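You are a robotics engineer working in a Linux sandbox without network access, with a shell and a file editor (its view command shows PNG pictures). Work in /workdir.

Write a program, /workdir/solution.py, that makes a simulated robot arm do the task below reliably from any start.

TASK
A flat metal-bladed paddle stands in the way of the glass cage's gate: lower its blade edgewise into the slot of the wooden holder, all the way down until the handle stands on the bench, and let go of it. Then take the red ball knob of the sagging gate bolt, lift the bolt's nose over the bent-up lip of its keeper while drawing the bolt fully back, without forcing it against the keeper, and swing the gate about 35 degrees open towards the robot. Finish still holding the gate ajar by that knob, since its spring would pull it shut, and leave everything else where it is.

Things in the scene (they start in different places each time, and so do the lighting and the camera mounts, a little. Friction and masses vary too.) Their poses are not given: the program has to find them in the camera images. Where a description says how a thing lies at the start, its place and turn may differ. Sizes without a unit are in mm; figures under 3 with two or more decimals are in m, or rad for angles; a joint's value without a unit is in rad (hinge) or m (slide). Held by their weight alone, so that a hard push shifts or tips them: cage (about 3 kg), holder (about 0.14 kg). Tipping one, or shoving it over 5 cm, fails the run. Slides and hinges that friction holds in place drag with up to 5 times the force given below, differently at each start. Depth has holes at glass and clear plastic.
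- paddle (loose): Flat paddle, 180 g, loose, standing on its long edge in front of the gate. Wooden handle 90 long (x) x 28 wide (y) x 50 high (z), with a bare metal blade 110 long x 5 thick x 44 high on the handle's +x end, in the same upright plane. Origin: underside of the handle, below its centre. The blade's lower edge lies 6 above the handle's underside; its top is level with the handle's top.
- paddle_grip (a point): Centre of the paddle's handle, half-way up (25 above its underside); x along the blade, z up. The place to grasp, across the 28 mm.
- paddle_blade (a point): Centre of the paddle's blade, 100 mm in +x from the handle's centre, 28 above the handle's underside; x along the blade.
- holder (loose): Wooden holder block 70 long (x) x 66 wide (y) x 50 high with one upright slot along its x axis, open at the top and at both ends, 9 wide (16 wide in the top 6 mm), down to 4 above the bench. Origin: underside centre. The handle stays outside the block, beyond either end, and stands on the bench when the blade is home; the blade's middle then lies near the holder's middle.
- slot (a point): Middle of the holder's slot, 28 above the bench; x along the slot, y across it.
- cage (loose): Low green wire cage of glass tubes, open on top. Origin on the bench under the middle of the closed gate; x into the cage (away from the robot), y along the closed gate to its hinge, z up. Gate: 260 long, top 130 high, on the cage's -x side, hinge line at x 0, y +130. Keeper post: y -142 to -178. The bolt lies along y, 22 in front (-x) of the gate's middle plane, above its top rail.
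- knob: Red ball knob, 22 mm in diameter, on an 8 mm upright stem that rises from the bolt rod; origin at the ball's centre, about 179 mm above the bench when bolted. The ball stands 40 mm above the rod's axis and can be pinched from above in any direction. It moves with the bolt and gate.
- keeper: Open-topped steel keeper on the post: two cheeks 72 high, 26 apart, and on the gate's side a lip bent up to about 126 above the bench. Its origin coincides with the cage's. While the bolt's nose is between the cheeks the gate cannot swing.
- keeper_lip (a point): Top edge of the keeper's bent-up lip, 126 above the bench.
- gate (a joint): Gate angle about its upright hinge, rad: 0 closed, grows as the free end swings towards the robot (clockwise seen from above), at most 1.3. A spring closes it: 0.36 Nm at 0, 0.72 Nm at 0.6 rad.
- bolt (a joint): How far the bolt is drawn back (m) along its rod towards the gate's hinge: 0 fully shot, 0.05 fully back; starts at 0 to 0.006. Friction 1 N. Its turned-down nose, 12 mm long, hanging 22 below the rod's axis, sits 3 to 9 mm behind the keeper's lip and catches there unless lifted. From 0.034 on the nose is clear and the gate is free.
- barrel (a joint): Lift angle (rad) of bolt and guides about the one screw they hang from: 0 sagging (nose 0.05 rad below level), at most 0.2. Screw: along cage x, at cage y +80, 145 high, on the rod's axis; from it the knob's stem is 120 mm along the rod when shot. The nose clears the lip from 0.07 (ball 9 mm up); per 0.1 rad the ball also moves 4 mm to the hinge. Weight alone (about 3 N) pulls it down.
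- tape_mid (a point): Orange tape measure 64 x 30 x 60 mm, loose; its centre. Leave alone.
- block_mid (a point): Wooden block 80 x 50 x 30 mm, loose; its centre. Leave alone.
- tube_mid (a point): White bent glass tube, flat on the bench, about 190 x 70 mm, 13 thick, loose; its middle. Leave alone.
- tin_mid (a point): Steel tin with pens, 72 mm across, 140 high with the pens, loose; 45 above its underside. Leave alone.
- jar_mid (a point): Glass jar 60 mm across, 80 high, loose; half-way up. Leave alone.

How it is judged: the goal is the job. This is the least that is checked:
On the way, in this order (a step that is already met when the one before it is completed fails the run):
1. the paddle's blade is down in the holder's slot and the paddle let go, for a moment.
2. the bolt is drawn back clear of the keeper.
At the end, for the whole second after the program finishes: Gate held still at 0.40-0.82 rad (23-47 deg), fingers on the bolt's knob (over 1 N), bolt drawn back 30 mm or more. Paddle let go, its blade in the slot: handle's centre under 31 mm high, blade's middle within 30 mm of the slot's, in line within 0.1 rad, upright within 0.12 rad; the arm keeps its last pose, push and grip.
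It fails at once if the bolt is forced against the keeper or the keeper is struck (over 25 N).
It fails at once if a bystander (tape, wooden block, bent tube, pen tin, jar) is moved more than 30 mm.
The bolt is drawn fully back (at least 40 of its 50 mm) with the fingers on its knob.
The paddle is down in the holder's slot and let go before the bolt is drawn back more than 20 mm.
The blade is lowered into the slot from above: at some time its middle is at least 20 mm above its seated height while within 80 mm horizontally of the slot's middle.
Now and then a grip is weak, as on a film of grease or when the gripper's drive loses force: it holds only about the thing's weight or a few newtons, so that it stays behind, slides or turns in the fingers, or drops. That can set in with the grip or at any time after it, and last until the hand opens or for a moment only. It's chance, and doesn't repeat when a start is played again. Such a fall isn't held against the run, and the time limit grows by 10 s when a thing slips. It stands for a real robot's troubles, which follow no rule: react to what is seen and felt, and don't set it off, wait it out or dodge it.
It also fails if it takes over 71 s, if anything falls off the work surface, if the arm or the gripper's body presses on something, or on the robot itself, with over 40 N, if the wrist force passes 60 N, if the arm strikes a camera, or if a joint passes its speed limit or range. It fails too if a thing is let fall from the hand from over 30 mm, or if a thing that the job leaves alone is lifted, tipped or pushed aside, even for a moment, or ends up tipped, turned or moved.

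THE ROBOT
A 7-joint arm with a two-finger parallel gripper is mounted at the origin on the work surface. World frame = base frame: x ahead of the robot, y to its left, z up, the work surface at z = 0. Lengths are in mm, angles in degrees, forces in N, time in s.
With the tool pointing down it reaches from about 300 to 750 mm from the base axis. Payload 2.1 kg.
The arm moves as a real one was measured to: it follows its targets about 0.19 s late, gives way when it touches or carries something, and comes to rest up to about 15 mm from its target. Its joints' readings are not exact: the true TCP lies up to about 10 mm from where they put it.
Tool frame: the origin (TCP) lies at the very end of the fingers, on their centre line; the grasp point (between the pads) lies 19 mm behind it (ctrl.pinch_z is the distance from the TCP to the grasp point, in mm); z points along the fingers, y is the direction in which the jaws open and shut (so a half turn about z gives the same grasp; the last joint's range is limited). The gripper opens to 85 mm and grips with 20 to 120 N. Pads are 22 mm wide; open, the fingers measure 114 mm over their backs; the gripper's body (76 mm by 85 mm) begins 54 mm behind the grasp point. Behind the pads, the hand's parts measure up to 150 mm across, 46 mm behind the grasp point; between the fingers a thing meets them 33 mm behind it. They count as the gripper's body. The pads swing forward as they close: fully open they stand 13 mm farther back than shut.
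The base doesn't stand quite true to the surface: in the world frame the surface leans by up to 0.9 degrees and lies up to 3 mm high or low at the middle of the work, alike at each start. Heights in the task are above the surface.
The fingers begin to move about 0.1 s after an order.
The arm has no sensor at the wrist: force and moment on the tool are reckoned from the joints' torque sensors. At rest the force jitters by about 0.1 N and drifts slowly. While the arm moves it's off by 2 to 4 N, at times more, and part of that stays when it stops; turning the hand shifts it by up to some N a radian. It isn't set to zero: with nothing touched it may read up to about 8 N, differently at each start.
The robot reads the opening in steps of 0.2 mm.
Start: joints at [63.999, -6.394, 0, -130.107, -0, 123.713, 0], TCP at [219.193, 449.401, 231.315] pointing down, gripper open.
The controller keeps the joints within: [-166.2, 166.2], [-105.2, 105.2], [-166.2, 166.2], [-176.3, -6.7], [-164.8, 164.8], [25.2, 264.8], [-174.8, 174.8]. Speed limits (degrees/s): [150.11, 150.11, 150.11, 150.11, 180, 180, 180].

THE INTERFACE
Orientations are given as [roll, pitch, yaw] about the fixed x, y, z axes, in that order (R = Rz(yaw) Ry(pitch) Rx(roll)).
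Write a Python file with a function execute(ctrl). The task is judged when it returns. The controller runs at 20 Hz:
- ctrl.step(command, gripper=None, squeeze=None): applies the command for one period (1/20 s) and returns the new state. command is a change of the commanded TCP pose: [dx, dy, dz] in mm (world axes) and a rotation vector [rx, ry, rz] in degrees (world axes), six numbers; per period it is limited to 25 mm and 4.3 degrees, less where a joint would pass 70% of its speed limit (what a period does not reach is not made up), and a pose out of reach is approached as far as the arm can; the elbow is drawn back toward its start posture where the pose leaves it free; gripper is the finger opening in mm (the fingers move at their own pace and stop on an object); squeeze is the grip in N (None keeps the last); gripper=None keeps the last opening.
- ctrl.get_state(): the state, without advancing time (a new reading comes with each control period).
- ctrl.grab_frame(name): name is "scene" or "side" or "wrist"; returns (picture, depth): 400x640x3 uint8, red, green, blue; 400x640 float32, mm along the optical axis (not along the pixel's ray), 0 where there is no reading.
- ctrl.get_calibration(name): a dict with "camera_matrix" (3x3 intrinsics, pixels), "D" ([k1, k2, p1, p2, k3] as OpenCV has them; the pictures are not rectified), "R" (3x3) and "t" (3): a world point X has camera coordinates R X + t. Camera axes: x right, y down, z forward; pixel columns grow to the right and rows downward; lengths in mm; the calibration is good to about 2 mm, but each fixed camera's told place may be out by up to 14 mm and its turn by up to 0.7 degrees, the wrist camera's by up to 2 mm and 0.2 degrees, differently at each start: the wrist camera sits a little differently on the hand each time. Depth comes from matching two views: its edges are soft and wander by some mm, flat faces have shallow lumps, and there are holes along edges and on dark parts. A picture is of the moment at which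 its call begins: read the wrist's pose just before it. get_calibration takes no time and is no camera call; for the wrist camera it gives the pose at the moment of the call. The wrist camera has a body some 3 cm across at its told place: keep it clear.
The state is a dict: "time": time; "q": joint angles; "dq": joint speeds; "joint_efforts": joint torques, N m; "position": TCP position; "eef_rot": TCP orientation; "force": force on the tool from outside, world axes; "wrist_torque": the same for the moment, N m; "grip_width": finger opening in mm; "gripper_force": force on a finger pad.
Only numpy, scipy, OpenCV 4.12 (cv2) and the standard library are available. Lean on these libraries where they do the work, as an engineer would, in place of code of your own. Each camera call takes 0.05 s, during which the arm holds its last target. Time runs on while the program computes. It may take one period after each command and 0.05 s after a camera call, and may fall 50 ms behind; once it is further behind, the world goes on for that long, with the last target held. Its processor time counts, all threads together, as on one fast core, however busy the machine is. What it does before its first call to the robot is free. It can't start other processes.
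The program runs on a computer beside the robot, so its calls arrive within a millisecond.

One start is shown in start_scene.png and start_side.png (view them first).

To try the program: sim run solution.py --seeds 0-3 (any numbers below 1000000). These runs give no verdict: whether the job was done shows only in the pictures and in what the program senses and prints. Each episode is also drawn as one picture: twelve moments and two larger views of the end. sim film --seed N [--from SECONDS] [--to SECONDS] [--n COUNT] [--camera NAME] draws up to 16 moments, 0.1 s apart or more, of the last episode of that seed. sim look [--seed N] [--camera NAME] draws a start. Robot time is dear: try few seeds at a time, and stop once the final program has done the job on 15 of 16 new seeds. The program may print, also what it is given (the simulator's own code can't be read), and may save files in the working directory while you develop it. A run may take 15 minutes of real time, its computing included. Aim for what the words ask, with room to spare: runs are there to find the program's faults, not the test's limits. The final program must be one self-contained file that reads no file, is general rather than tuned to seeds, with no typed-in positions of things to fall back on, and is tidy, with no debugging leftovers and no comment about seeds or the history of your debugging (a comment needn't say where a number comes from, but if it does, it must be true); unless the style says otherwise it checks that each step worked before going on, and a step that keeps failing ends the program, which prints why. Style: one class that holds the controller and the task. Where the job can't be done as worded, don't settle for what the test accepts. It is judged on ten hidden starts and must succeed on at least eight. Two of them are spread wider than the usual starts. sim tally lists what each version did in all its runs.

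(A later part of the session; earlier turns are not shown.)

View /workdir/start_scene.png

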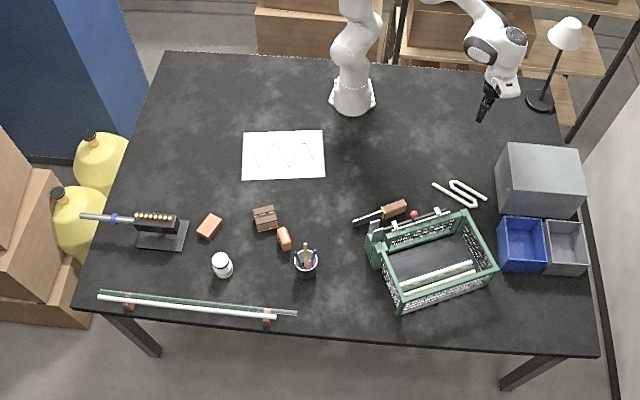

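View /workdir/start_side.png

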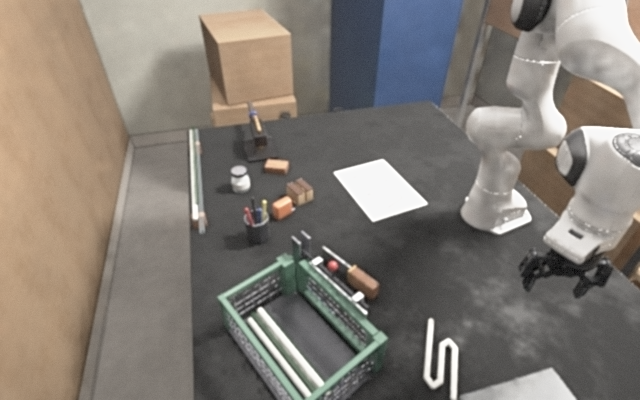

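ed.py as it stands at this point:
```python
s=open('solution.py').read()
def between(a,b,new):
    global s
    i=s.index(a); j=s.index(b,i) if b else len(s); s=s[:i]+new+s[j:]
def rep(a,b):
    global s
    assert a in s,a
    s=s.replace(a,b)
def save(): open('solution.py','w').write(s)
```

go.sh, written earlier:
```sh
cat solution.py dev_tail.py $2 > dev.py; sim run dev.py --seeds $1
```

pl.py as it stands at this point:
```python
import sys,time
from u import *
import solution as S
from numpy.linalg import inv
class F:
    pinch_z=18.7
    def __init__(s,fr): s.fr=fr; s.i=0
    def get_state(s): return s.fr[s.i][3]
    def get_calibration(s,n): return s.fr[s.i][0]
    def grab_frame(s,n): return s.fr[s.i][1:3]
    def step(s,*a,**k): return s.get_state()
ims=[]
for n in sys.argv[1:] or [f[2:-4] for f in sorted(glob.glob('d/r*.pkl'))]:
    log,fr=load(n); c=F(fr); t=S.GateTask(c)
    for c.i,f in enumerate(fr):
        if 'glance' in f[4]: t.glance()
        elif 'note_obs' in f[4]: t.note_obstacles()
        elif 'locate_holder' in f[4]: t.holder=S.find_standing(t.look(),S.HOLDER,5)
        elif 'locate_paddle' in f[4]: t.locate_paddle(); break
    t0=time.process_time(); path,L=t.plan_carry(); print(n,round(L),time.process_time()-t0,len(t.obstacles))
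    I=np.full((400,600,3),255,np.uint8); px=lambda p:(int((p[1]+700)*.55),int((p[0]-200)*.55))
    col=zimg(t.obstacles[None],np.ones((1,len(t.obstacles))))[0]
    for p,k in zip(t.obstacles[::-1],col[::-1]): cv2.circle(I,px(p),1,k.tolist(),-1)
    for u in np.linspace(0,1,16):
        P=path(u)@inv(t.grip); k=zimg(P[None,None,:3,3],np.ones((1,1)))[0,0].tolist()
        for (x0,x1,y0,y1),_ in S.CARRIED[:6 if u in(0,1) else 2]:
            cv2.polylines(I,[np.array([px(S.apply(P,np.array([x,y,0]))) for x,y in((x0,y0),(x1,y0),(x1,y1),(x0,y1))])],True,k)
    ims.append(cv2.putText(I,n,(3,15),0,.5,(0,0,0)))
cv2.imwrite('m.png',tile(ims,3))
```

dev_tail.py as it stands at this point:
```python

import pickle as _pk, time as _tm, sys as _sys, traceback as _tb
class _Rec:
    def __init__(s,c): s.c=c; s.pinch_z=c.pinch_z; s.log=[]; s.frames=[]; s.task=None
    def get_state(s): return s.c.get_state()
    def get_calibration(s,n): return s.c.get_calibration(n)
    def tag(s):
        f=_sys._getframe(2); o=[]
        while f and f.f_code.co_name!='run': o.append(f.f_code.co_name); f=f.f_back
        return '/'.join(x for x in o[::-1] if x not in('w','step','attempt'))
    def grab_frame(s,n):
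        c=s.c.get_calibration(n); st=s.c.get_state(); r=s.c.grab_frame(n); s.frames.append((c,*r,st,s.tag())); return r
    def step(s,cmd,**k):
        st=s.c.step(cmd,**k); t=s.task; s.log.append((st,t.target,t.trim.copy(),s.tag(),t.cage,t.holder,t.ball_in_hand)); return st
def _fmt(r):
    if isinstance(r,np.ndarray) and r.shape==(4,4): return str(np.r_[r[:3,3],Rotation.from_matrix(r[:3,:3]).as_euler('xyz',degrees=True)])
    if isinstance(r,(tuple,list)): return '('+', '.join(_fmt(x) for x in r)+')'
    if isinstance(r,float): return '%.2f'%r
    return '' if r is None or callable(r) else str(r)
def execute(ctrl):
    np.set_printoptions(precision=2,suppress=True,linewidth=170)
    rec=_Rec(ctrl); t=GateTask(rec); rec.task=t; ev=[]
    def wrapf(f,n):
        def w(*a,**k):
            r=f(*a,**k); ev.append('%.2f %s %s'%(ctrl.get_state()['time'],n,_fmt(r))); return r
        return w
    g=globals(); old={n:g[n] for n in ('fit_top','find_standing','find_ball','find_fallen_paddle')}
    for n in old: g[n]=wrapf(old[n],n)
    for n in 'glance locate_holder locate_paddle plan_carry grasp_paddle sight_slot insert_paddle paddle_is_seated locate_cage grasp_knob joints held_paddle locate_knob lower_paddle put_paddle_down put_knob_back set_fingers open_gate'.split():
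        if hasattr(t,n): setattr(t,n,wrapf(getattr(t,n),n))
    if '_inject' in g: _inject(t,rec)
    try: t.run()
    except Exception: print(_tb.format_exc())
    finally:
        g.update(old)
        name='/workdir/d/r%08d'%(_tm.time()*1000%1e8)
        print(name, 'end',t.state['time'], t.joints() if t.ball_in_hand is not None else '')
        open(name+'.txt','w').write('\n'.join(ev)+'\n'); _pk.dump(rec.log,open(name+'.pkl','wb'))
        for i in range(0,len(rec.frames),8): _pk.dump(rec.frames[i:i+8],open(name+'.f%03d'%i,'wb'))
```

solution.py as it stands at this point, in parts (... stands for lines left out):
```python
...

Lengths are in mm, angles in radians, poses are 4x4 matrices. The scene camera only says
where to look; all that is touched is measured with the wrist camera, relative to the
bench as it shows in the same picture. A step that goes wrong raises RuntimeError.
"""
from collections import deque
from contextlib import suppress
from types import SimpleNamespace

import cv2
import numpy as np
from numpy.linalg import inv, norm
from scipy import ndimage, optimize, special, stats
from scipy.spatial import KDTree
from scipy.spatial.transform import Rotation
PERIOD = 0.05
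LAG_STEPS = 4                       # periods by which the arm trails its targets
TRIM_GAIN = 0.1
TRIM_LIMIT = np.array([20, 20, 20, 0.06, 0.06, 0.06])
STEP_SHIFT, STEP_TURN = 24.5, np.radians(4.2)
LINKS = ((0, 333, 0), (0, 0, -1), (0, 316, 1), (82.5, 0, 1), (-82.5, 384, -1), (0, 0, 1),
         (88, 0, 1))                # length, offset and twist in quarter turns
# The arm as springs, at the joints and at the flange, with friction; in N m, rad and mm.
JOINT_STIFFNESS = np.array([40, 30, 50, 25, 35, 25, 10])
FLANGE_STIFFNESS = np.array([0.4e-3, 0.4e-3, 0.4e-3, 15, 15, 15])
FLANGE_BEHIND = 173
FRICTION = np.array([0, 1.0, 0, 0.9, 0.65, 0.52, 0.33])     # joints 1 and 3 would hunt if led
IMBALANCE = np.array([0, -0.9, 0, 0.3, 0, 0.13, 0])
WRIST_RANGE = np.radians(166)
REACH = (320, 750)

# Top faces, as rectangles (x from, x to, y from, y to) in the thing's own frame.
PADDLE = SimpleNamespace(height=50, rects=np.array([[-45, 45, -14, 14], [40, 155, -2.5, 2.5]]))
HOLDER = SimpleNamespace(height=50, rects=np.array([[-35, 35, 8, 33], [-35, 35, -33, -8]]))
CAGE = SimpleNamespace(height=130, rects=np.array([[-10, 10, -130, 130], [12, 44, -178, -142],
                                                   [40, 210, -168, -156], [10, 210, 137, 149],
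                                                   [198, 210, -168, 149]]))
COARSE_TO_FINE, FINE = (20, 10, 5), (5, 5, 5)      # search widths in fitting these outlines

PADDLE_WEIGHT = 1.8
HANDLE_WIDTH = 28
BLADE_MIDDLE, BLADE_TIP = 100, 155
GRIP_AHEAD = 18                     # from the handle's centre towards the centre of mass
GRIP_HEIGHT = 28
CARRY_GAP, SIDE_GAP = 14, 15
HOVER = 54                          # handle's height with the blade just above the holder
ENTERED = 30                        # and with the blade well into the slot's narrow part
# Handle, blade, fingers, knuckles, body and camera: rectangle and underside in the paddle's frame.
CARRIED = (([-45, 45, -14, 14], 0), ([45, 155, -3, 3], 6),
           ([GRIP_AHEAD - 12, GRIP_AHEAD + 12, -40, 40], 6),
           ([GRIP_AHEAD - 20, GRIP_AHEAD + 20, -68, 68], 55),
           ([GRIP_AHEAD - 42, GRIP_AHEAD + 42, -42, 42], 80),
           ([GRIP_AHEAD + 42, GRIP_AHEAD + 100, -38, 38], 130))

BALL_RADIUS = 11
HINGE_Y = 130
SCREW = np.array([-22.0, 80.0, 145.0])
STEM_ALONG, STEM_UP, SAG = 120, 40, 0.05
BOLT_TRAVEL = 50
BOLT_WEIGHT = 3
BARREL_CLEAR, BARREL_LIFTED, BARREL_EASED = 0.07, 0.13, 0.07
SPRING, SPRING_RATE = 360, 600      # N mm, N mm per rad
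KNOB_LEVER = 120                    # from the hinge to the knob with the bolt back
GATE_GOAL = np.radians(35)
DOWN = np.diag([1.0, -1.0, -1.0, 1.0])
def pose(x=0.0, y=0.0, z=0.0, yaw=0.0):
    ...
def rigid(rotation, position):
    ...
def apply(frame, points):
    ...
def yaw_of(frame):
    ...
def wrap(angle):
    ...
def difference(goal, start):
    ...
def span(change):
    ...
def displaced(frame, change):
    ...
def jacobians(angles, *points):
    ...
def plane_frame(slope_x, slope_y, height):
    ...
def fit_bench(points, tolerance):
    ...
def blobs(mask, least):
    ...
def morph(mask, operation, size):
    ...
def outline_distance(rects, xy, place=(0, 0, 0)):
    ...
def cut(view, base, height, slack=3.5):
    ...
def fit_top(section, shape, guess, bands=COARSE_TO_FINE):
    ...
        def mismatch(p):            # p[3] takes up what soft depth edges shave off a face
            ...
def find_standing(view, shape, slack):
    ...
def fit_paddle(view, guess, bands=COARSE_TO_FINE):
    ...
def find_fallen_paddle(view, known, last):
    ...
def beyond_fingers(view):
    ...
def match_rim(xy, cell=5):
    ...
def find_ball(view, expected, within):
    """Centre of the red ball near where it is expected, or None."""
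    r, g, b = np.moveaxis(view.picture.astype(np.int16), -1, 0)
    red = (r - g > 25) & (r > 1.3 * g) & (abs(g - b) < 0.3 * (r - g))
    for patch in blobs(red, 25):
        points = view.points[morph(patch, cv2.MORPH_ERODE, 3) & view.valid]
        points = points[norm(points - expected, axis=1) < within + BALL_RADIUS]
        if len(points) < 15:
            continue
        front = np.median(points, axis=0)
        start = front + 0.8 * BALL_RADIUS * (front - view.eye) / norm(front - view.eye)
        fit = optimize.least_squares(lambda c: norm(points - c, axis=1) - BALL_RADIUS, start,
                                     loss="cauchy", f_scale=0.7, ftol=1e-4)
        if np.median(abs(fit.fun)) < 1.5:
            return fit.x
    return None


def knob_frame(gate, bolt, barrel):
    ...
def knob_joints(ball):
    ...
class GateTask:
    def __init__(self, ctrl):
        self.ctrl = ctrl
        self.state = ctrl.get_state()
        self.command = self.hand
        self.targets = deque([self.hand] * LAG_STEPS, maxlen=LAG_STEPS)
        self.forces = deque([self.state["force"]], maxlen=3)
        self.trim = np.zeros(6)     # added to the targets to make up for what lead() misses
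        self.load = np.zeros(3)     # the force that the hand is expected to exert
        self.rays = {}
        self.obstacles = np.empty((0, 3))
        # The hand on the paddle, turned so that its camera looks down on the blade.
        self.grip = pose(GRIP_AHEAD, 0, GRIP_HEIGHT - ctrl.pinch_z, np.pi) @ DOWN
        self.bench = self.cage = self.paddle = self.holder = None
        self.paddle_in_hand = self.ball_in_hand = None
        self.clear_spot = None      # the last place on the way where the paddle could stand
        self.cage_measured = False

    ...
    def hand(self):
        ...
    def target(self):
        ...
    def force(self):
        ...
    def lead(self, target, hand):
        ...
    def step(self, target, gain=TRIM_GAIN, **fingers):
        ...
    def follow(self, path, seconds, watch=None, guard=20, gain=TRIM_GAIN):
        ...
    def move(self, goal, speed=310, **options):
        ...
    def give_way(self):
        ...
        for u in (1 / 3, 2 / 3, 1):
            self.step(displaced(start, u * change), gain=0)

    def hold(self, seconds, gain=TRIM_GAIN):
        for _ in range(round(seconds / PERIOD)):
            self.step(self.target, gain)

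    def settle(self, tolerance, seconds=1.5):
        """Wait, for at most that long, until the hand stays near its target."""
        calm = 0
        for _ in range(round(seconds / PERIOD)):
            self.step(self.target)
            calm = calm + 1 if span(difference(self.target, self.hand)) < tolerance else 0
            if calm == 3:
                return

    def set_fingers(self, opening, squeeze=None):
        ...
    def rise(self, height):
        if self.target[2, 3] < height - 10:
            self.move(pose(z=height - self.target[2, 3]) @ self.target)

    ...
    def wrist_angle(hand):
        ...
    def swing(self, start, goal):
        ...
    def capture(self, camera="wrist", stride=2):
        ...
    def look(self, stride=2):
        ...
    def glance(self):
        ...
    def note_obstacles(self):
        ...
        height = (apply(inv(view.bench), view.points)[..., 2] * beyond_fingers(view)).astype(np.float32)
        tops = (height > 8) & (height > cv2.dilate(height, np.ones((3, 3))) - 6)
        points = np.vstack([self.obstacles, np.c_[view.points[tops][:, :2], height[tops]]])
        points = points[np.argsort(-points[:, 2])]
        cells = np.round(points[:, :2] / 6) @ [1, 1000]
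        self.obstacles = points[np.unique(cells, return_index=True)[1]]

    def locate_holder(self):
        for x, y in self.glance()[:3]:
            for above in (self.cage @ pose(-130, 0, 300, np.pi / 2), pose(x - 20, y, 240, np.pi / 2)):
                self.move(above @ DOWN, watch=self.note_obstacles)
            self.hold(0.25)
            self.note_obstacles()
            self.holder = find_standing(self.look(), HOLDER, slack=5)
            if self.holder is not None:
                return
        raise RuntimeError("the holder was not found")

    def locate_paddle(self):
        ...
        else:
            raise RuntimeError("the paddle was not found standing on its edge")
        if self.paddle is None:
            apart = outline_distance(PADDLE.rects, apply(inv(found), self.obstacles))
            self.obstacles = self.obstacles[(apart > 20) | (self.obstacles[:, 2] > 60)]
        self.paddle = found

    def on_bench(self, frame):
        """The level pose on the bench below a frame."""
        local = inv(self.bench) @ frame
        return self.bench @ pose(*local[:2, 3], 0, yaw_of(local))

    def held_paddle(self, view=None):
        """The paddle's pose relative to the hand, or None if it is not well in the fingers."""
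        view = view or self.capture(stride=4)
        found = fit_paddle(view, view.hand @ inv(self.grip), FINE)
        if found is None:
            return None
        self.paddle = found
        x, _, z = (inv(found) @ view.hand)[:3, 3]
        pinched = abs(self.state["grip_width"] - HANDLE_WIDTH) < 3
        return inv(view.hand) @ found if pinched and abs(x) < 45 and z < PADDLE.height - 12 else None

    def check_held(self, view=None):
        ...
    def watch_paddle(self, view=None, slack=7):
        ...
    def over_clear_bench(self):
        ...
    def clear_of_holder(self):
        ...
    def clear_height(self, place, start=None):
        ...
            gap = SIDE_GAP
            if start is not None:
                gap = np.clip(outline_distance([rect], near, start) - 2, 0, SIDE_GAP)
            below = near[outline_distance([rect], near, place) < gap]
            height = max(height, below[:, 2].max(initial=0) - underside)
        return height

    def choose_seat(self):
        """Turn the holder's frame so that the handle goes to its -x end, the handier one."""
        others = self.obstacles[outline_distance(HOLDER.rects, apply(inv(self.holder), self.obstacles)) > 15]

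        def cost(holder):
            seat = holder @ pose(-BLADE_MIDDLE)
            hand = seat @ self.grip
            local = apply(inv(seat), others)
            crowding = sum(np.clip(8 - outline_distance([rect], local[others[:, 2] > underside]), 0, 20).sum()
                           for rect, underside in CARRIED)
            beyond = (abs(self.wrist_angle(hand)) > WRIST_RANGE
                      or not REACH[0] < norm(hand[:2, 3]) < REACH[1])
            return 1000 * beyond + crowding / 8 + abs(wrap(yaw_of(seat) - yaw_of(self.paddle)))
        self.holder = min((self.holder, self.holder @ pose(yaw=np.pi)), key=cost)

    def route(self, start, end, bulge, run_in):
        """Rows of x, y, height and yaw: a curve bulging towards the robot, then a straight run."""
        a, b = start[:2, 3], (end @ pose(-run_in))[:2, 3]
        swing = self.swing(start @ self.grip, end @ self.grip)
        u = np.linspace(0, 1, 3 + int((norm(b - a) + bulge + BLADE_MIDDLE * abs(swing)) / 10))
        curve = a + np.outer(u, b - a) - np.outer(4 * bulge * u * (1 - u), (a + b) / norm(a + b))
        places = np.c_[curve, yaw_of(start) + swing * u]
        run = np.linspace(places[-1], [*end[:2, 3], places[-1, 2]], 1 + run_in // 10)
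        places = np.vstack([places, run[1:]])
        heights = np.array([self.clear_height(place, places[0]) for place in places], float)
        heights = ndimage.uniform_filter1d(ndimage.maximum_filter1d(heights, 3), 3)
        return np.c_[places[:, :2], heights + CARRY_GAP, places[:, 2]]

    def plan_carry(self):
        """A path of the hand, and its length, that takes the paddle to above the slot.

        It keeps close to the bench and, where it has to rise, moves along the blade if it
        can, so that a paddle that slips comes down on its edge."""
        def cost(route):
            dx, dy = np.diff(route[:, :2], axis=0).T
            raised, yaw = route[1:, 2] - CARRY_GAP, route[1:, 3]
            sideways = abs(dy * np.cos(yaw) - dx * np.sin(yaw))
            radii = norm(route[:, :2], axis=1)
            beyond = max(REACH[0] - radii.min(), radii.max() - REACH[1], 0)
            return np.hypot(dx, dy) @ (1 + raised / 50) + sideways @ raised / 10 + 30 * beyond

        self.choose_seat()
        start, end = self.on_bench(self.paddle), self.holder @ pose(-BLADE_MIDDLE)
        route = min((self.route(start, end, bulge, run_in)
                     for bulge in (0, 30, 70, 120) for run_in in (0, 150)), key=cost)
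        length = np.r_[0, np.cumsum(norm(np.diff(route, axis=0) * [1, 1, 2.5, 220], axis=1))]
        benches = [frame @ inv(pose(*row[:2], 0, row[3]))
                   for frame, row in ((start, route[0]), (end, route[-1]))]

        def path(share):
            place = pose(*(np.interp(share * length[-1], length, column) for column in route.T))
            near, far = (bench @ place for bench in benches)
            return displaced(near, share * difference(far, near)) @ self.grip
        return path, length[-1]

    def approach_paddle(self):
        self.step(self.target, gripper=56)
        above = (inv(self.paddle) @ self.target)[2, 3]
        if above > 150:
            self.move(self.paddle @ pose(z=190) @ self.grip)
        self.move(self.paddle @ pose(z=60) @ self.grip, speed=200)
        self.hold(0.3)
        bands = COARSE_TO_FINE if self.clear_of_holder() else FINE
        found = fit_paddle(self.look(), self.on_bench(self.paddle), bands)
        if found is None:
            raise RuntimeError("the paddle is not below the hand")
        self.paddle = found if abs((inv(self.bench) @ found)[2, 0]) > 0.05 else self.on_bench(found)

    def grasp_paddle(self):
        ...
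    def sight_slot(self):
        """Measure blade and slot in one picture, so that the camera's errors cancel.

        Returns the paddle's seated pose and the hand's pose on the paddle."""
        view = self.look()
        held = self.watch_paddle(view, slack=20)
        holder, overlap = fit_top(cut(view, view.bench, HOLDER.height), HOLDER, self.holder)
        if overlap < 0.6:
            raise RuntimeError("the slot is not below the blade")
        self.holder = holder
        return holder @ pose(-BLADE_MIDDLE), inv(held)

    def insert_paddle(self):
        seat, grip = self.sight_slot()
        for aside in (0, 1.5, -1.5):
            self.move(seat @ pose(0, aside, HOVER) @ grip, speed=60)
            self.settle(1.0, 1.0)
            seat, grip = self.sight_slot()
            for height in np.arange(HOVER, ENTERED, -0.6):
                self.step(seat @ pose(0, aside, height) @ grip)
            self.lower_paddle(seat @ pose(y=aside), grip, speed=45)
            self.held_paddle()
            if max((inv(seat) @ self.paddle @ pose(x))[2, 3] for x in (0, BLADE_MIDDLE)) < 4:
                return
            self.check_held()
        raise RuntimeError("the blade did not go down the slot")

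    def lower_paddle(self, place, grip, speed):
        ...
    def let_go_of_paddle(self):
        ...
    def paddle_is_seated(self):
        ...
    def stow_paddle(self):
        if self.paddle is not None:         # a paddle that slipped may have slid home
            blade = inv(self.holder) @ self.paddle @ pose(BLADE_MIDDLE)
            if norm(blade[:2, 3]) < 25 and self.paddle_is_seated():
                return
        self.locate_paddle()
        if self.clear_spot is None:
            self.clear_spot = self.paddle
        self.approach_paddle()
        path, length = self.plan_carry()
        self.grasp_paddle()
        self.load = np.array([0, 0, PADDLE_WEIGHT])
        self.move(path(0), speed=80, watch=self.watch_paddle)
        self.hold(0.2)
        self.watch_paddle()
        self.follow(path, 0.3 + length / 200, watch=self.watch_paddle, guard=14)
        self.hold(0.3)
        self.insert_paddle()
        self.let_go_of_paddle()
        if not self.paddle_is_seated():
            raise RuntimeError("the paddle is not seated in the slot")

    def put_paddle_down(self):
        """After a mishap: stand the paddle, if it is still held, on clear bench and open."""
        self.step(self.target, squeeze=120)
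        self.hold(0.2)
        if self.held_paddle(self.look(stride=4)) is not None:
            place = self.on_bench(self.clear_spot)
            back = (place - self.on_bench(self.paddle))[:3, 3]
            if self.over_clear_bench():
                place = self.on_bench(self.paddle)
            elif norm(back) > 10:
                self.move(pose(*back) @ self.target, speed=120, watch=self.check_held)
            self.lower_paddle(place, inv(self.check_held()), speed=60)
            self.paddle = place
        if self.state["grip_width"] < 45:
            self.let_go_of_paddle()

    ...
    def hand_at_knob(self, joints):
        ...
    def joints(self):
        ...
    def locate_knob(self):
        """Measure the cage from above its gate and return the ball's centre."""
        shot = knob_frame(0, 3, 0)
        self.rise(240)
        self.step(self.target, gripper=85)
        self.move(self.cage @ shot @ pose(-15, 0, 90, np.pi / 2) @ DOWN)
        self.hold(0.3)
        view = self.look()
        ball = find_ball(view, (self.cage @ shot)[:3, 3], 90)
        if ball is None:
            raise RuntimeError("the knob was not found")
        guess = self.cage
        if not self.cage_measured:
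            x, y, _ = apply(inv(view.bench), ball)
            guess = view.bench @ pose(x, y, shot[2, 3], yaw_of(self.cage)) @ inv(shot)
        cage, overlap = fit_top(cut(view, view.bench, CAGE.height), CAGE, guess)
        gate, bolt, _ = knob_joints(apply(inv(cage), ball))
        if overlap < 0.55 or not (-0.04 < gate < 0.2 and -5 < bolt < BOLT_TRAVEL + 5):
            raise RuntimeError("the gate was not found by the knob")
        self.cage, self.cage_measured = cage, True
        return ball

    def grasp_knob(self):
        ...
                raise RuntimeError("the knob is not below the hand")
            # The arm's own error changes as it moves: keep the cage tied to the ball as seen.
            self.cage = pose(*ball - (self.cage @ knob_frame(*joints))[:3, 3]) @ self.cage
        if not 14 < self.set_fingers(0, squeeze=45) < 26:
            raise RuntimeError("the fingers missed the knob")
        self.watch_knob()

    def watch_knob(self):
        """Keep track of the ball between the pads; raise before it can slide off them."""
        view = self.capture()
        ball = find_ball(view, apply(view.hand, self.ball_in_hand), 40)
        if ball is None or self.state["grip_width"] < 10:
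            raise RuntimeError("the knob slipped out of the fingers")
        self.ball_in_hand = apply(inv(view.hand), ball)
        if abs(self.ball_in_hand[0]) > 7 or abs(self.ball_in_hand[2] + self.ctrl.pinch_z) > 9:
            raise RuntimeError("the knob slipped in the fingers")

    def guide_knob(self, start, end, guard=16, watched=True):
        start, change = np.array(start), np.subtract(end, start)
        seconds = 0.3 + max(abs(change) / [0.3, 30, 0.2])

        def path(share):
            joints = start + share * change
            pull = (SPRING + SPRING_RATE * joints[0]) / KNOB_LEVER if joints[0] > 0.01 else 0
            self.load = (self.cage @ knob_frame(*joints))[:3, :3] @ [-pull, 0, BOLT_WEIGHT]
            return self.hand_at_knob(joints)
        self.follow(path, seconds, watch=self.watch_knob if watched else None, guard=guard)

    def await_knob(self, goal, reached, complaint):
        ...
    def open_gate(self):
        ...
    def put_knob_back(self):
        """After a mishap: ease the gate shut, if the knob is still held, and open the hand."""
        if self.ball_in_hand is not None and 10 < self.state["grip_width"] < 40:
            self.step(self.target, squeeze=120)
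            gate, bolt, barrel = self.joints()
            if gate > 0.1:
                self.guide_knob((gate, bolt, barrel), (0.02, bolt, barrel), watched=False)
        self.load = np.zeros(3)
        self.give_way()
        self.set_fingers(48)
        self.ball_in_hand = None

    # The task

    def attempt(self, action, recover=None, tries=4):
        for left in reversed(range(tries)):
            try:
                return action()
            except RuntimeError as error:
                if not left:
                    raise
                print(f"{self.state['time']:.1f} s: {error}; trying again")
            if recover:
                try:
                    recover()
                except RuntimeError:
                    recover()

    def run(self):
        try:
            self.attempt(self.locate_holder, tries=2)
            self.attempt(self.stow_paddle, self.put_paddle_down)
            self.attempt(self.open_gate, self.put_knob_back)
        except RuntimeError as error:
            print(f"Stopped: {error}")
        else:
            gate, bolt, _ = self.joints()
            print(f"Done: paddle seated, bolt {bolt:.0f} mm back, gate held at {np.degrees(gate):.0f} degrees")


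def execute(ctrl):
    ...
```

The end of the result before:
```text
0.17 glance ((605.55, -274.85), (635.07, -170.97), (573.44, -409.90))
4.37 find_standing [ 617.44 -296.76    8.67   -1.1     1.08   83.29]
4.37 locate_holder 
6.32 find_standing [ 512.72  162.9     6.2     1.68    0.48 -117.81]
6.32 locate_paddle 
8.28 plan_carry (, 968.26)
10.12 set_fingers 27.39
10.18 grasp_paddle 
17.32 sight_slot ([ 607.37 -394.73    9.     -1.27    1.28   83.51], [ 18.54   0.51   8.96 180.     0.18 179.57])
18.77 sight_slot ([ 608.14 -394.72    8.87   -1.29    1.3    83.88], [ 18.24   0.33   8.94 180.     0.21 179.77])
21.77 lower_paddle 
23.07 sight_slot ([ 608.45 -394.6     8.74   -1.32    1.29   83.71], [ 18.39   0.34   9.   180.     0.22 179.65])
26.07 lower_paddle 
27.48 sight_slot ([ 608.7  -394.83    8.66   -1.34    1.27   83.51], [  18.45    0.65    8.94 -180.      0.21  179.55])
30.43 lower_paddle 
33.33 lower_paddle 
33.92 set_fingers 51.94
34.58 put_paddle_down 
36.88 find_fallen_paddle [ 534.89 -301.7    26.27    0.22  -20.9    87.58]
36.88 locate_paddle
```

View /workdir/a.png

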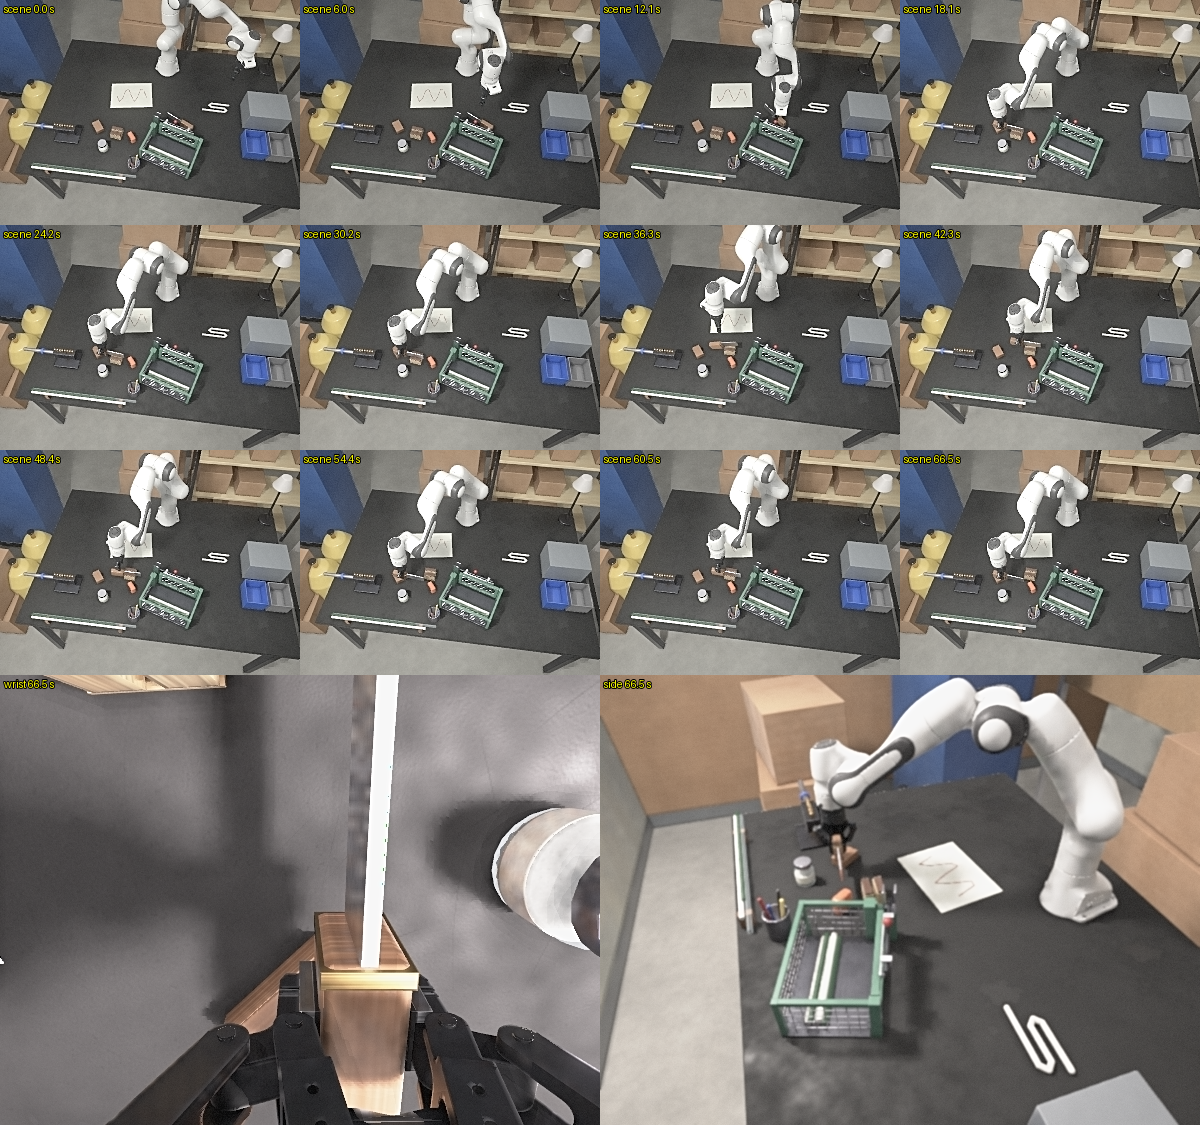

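```bash
cd /workdir; python3 - <<'E'
from ed import *
between("    def locate_holder","    def on_bench",'''    def search(self, shape, slack, outlooks, name):
        """Look for a thing from each of some hand poses, noting obstacles on the way."""
        for outlook in outlooks:
            self.move(outlook, watch=self.note_obstacles)
            self.hold(0.2)
            self.note_obstacles()
            found = find_standing(self.look(), shape, slack)
            if found is not None:
                return found
        raise RuntimeError(f"the {name} was not found")

    def survey(self):
        places = self.glance()
        before_gate = [self.cage @ pose(-130, y, z, np.pi / 2) @ DOWN for y, z in ((-55, 260), (-80, 370))]
        self.paddle = self.clear_spot = self.search(PADDLE, 14, before_gate, "paddle")
        above = [pose(x - 20, y - 55, 280, np.pi / 2) @ DOWN for x, y in places[:3]]
        for outlook in above:
            outlook[:2, 3] *= min(1, (REACH[1] - 30) / norm(outlook[:2, 3]))
        self.holder = self.search(HOLDER, 5, above, "holder")
        apart = outline_distance(PADDLE.rects, apply(inv(self.paddle), self.obstacles))
        self.obstacles = self.obstacles[(apart > 18) | (self.obstacles[:, 2] > 60)]

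    def find_paddle_again(self):
        last = self.on_bench(self.paddle)
        for ahead, height in ((0, 70), (30, 240), (60, 360)):
            self.rise(height)
            self.move(last @ pose(ahead, 0, height) @ self.grip)
            self.hold(0.25)
            view = self.look()
            if height < 100:
                found = fit_paddle(view, last, FINE)
            else:
                found = find_fallen_paddle(view, self.obstacles, last)
            if found is not None and (inv(view.bench) @ found)[2, 3] > -8:
                self.paddle = found
                return
        raise RuntimeError("the paddle was not found standing on its edge")

''')
between("    def choose_seat","    def route(",'''    def choose_seat(self):
        """Point the holder's frame so that the handle goes to its -x end, one with room.

        Only if neither end has room is the holder turned on the spot, as little as will do."""
        apart = outline_distance(HOLDER.rects, apply(inv(self.holder), self.obstacles))
        others = self.obstacles[(apart > 15) | (self.obstacles[:, 2] > HOLDER.height + 5)]

        def room(parts, frame):
            place = (*frame[:2, 3], yaw_of(frame))
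            gaps = [outline_distance([rect], others[others[:, 2] > underside], place)
                    for rect, underside in parts]
            return np.sort(np.concatenate(gaps))[2]         # a stray point or two do not count

        def cost(option):
            end, turn = option
            seat = self.holder @ pose(yaw=end + turn) @ pose(-BLADE_MIDDLE)
            hand = seat @ self.grip
            beyond = (abs(self.wrist_angle(hand)) > WRIST_RANGE
                      or not REACH[0] < norm(hand[:2, 3]) < REACH[1])
            gap, effort = room(CARRIED, seat), abs(self.swing(self.paddle @ self.grip, hand))
            if turn:
                gap = min(gap - 6, *(room(TURNING, self.holder @ pose(yaw=a)) for a in (0, turn / 2, turn)))
                effort += 16 + 8 * abs(turn)
            return 1000 * beyond + 4 * max(8 - gap, 0) + effort

        end, turn = min(product((0, np.pi), np.radians(np.arange(-60, 61, 5))), key=cost)
        if cost((end, turn)) > 50:
            raise RuntimeError("there is no room for the handle beside the holder")
        if turn:
            print(f"Neither end of the slot has room: turning the holder by {np.degrees(turn):.0f} degrees")
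            self.turn_holder(turn)
            outline = np.mgrid[-35:36:5, -33:34:6, :1].reshape(3, -1).T
            tops = apply(self.holder, outline) * [1, 1, 0] + [0, 0, HOLDER.height]
            self.obstacles = np.vstack([others, tops])
        self.holder = self.holder @ pose(yaw=end)

    def turn_holder(self, turn):
        grip = min((pose(z=22, yaw=yaw) @ DOWN for yaw in (0, np.pi)),
                   key=lambda g: 1000 * (abs(self.wrist_angle(self.holder @ g) - turn / 2) + abs(turn / 2) > WRIST_RANGE)
                   + abs(self.swing(self.target, self.holder @ g)))
        self.move(self.holder @ pose(z=200) @ grip)
        self.move(self.holder @ pose(z=70) @ grip, speed=200)
        self.hold(0.3)
        self.measure_holder(self.look())
        self.move(self.holder @ grip, speed=70, guard=10)
        self.settle(1.5)
        if abs(self.set_fingers(0, squeeze=20) - HOLDER_WIDTH) > 5:
            raise RuntimeError("the fingers missed the holder")
        self.holder = self.holder @ pose(yaw=turn)
        self.move(self.holder @ grip, guard=12)
        self.settle(2)
        self.set_fingers(FULLY_OPEN)
        self.move(self.holder @ pose(z=90) @ grip, speed=120)
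        self.hold(0.3)
        self.measure_holder(self.look())
        self.rise(TRAVEL_HEIGHT)

''')
rep("    def held_paddle(",'''    def measure_holder(self, view):
        holder, overlap = fit_top(cut(view, view.bench, HOLDER.height), HOLDER, self.holder)
        if overlap < 0.6:
            raise RuntimeError("the holder is not where it was")
        self.holder = holder

    def held_paddle(''')
between("        holder, overlap = fit_top(cut(view, view.bench, HOLDER.height), HOLDER, self.holder)\n        if overlap < 0.6:\n            raise RuntimeError(\"the slot","    def insert_paddle","""        self.measure_holder(view)
        return self.holder @ pose(-BLADE_MIDDLE), inv(held)

""")
rep("        self.choose_seat()\n        start","        start")
rep("from types import","from itertools import product\nfrom types import")
rep("HANDLE_WIDTH = 28\n","HANDLE_WIDTH, HOLDER_WIDTH = 28, 66\n")
rep("REACH = (320, 750)\n","REACH = (320, 750)\nFULLY_OPEN = 85\nTRAVEL_HEIGHT = 240\n")
rep("self.rise(240)","self.rise(TRAVEL_HEIGHT)"); rep("gripper=85","gripper=FULLY_OPEN")
rep("\nBALL_RADIUS =","""# Holder, open fingers, knuckles and body, in the holder's frame.
TURNING = (([-35, 35, -33, 33], 0), ([-12, 12, -57, 57], 26), ([-20, 20, -75, 75], 70),
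           ([-42, 42, -42, 42], 92))

BALL_RADIUS =""")
rep("pose(z=190) @ self.grip","pose(z=TRAVEL_HEIGHT - 20) @ self.grip")
rep("def settle(self, tolerance, seconds=1.5)","def settle(self, tolerance, seconds=1.0)")
import re,ed
ed.s=re.sub(r"(self\.settle\([\w.]+), 1\.0\)",r"\1)",ed.s)
between("        if self.paddle is not None:         #","        self.approach_paddle()","""        if self.paddle_disturbed:
            blade = inv(self.holder) @ self.paddle @ pose(BLADE_MIDDLE)
            if norm(blade[:2, 3]) < 25 and self.paddle_is_seated():
                return              # it has slid home
            self.find_paddle_again()
        self.paddle_disturbed = True
""")
rep("self.cage_measured = False","self.paddle_disturbed = self.cage_measured = False")
between("            place = self.on_bench(self.clear_spot)","            self.lower_paddle(place","""            place = here = self.on_bench(self.paddle)
            if not self.over_clear_bench():
                place = self.on_bench(self.clear_spot)
                self.rise((here @ pose(z=HOVER + 6) @ self.grip)[2, 3])
                self.move(place @ inv(here) @ self.target, speed=120, watch=self.check_held, guard=10)
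""")
rep("if self.target[2, 3] < height - 10:","if self.target[2, 3] < height - 3:")
rep("(r - g > 25)","(r - g > 15)")
between("    def watch_knob","    def guide_knob",'''    def watch_knob(self):
        """Keep track of the ball between the pads; raise before it can slide off them."""
        view = self.capture()
        ball = find_ball(view, apply(view.hand, self.ball_in_hand), 40)
        slid = np.inf
        if ball is not None and self.state["grip_width"] > 10:
            x, _, z = self.ball_in_hand = apply(inv(view.hand), ball)
            slid = max(abs(x) / PAD_HALF_WIDTH, abs(z / self.ctrl.pinch_z + 1))
        if slid > 1:
            self.ball_in_hand = None
            raise RuntimeError("the knob slipped out of the fingers")
        if slid > 0.6 or self.state["grip_width"] > 2 * BALL_RADIUS + 8:
            raise RuntimeError("the knob slipped in the fingers")

''')
rep("FULLY_OPEN = 85\n","FULLY_OPEN = 85\nPAD_HALF_WIDTH = 11\n")
rep("""        if self.ball_in_hand is not None and 10 < self.state["grip_width"] < 40:""","""        if self.ball_in_hand is not None:""")
between("    def attempt","        except RuntimeError as error:\n            print(f\"Stopped",'''    def attempt(self, action, recover=None, tries=4):
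        for left in reversed(range(tries)):
            try:
                action()
                return
            except RuntimeError as error:
                print(f"At {self.state['time']:.1f} s: {error}")
                if recover:
                    self.attempt(recover, tries=2)
                if not left:
                    raise

    def run(self):
        try:
            self.attempt(self.survey, tries=2)
            self.choose_seat()
            self.attempt(self.stow_paddle, self.put_paddle_down)
            self.attempt(self.open_gate, self.put_knob_back)
''')
save()
E
sed -i 's/locate_holder locate_paddle/survey choose_seat turn_holder find_paddle_again/' dev_tail.py
python3 - <<'E'
s=open('/workdir/pl.py').read()
s=s.replace("""        elif 'locate_holder' in f[4]: t.holder=S.find_standing(t.look(),S.HOLDER,5)
        elif 'locate_paddle' in f[4]: t.locate_paddle(); break
""","""        elif 'search' in f[4] and t.paddle is None: t.paddle=S.find_standing(t.look(),S.PADDLE,14)
        elif 'search' in f[4]: t.holder=S.find_standing(t.look(),S.HOLDER,5)
    t.obstacles=t.obstacles[(S.outline_distance(S.PADDLE.rects,S.apply(inv(t.paddle),t.obstacles))>18)|(t.obstacles[:,2]>60)]
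    t.turn_holder=lambda a: setattr(t,'holder',t.holder@S.pose(yaw=a)); t.choose_seat()
""")
open('/workdir/pl.py','w').write(s)
E
rm d/r*; sh go.sh 13,21,23,24 | grep -v -e drawn -e printed; python3 st.py 4; python3 pl.py
```

View /workdir/m.png

```text
seed 13: ran (9.55 s, 0.25 s of it while the program computed)
  peaks (forces smoothed over 0.04 s; joint_speed as a share of its limit): {'wrist_N': 5.96, 'joint_speed': 0.31}
    Neither end of the slot has room: turning the holder by 25 degrees
    Stopped: the fingers missed the holder
    /workdir/d/r20961261 end 8.25 
seed 21: ran (39.27 s, 0.52 s of it while the program computed)
  peaks (forces smoothed over 0.04 s; joint_speed as a share of its limit): {'wrist_N': 9.55, 'joint_speed': 0.49}
    Done: paddle seated, bolt 48 mm back, gate held at 36 degrees
    /workdir/d/r21014053 end 37.8417 [ 0.62 48.26  0.08]
seed 23: ran (9.65 s, 0.25 s of it while the program computed)
  peaks (forces smoothed over 0.04 s; joint_speed as a share of its limit): {'wrist_N': 4.79, 'joint_speed': 0.35}
    Neither end of the slot has room: turning the holder by -40 degrees
    Stopped: the fingers missed the holder
    /workdir/d/r20960171 end 8.35 
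seed 24: ran (35.75 s, 0.4 s of it while the program computed)
  peaks (forces smoothed over 0.04 s; joint_speed as a share of its limit): {'wrist_N': 9.02, 'joint_speed': 0.34}
    Done: paddle seated, bolt 49 mm back, gate held at 36 degrees
    /workdir/d/r21006882 end 34.3417 [ 0.63 48.89  0.06]
4 run
r20960171 q7 -125 0
r20961261 q7 -127 0
r21006882 entry [ -0.1  -0.1] all 1.2 Fz 1.6 carry z [ 21.6  32.6 120.6] q7 -123 0 grip in cage [-125.0 -21.0] -14 bolt 0.1..49.1 barrel 0.13-0.14 gate -0.002
r21014053 entry [  0.0   0.1] all 1.5 Fz 3.2 carry z [ 22.9  27.7  82.5] q7 -118 54 grip in cage [-124.6   9.7] -13 bolt 1.8..48.6 barrel 0.13-0.14 gate -0.002
Neither end of the slot has room: turning the holder by -40 degrees
r20960171 1242 0.3126970600000001 2616
Neither end of the slot has room: turning the holder by 25 degrees
r20961261 494 0.14286771999999992 2466
r21006882 490 0.08746812699999973 2202
r21014053 827 0.271387308 2543
```

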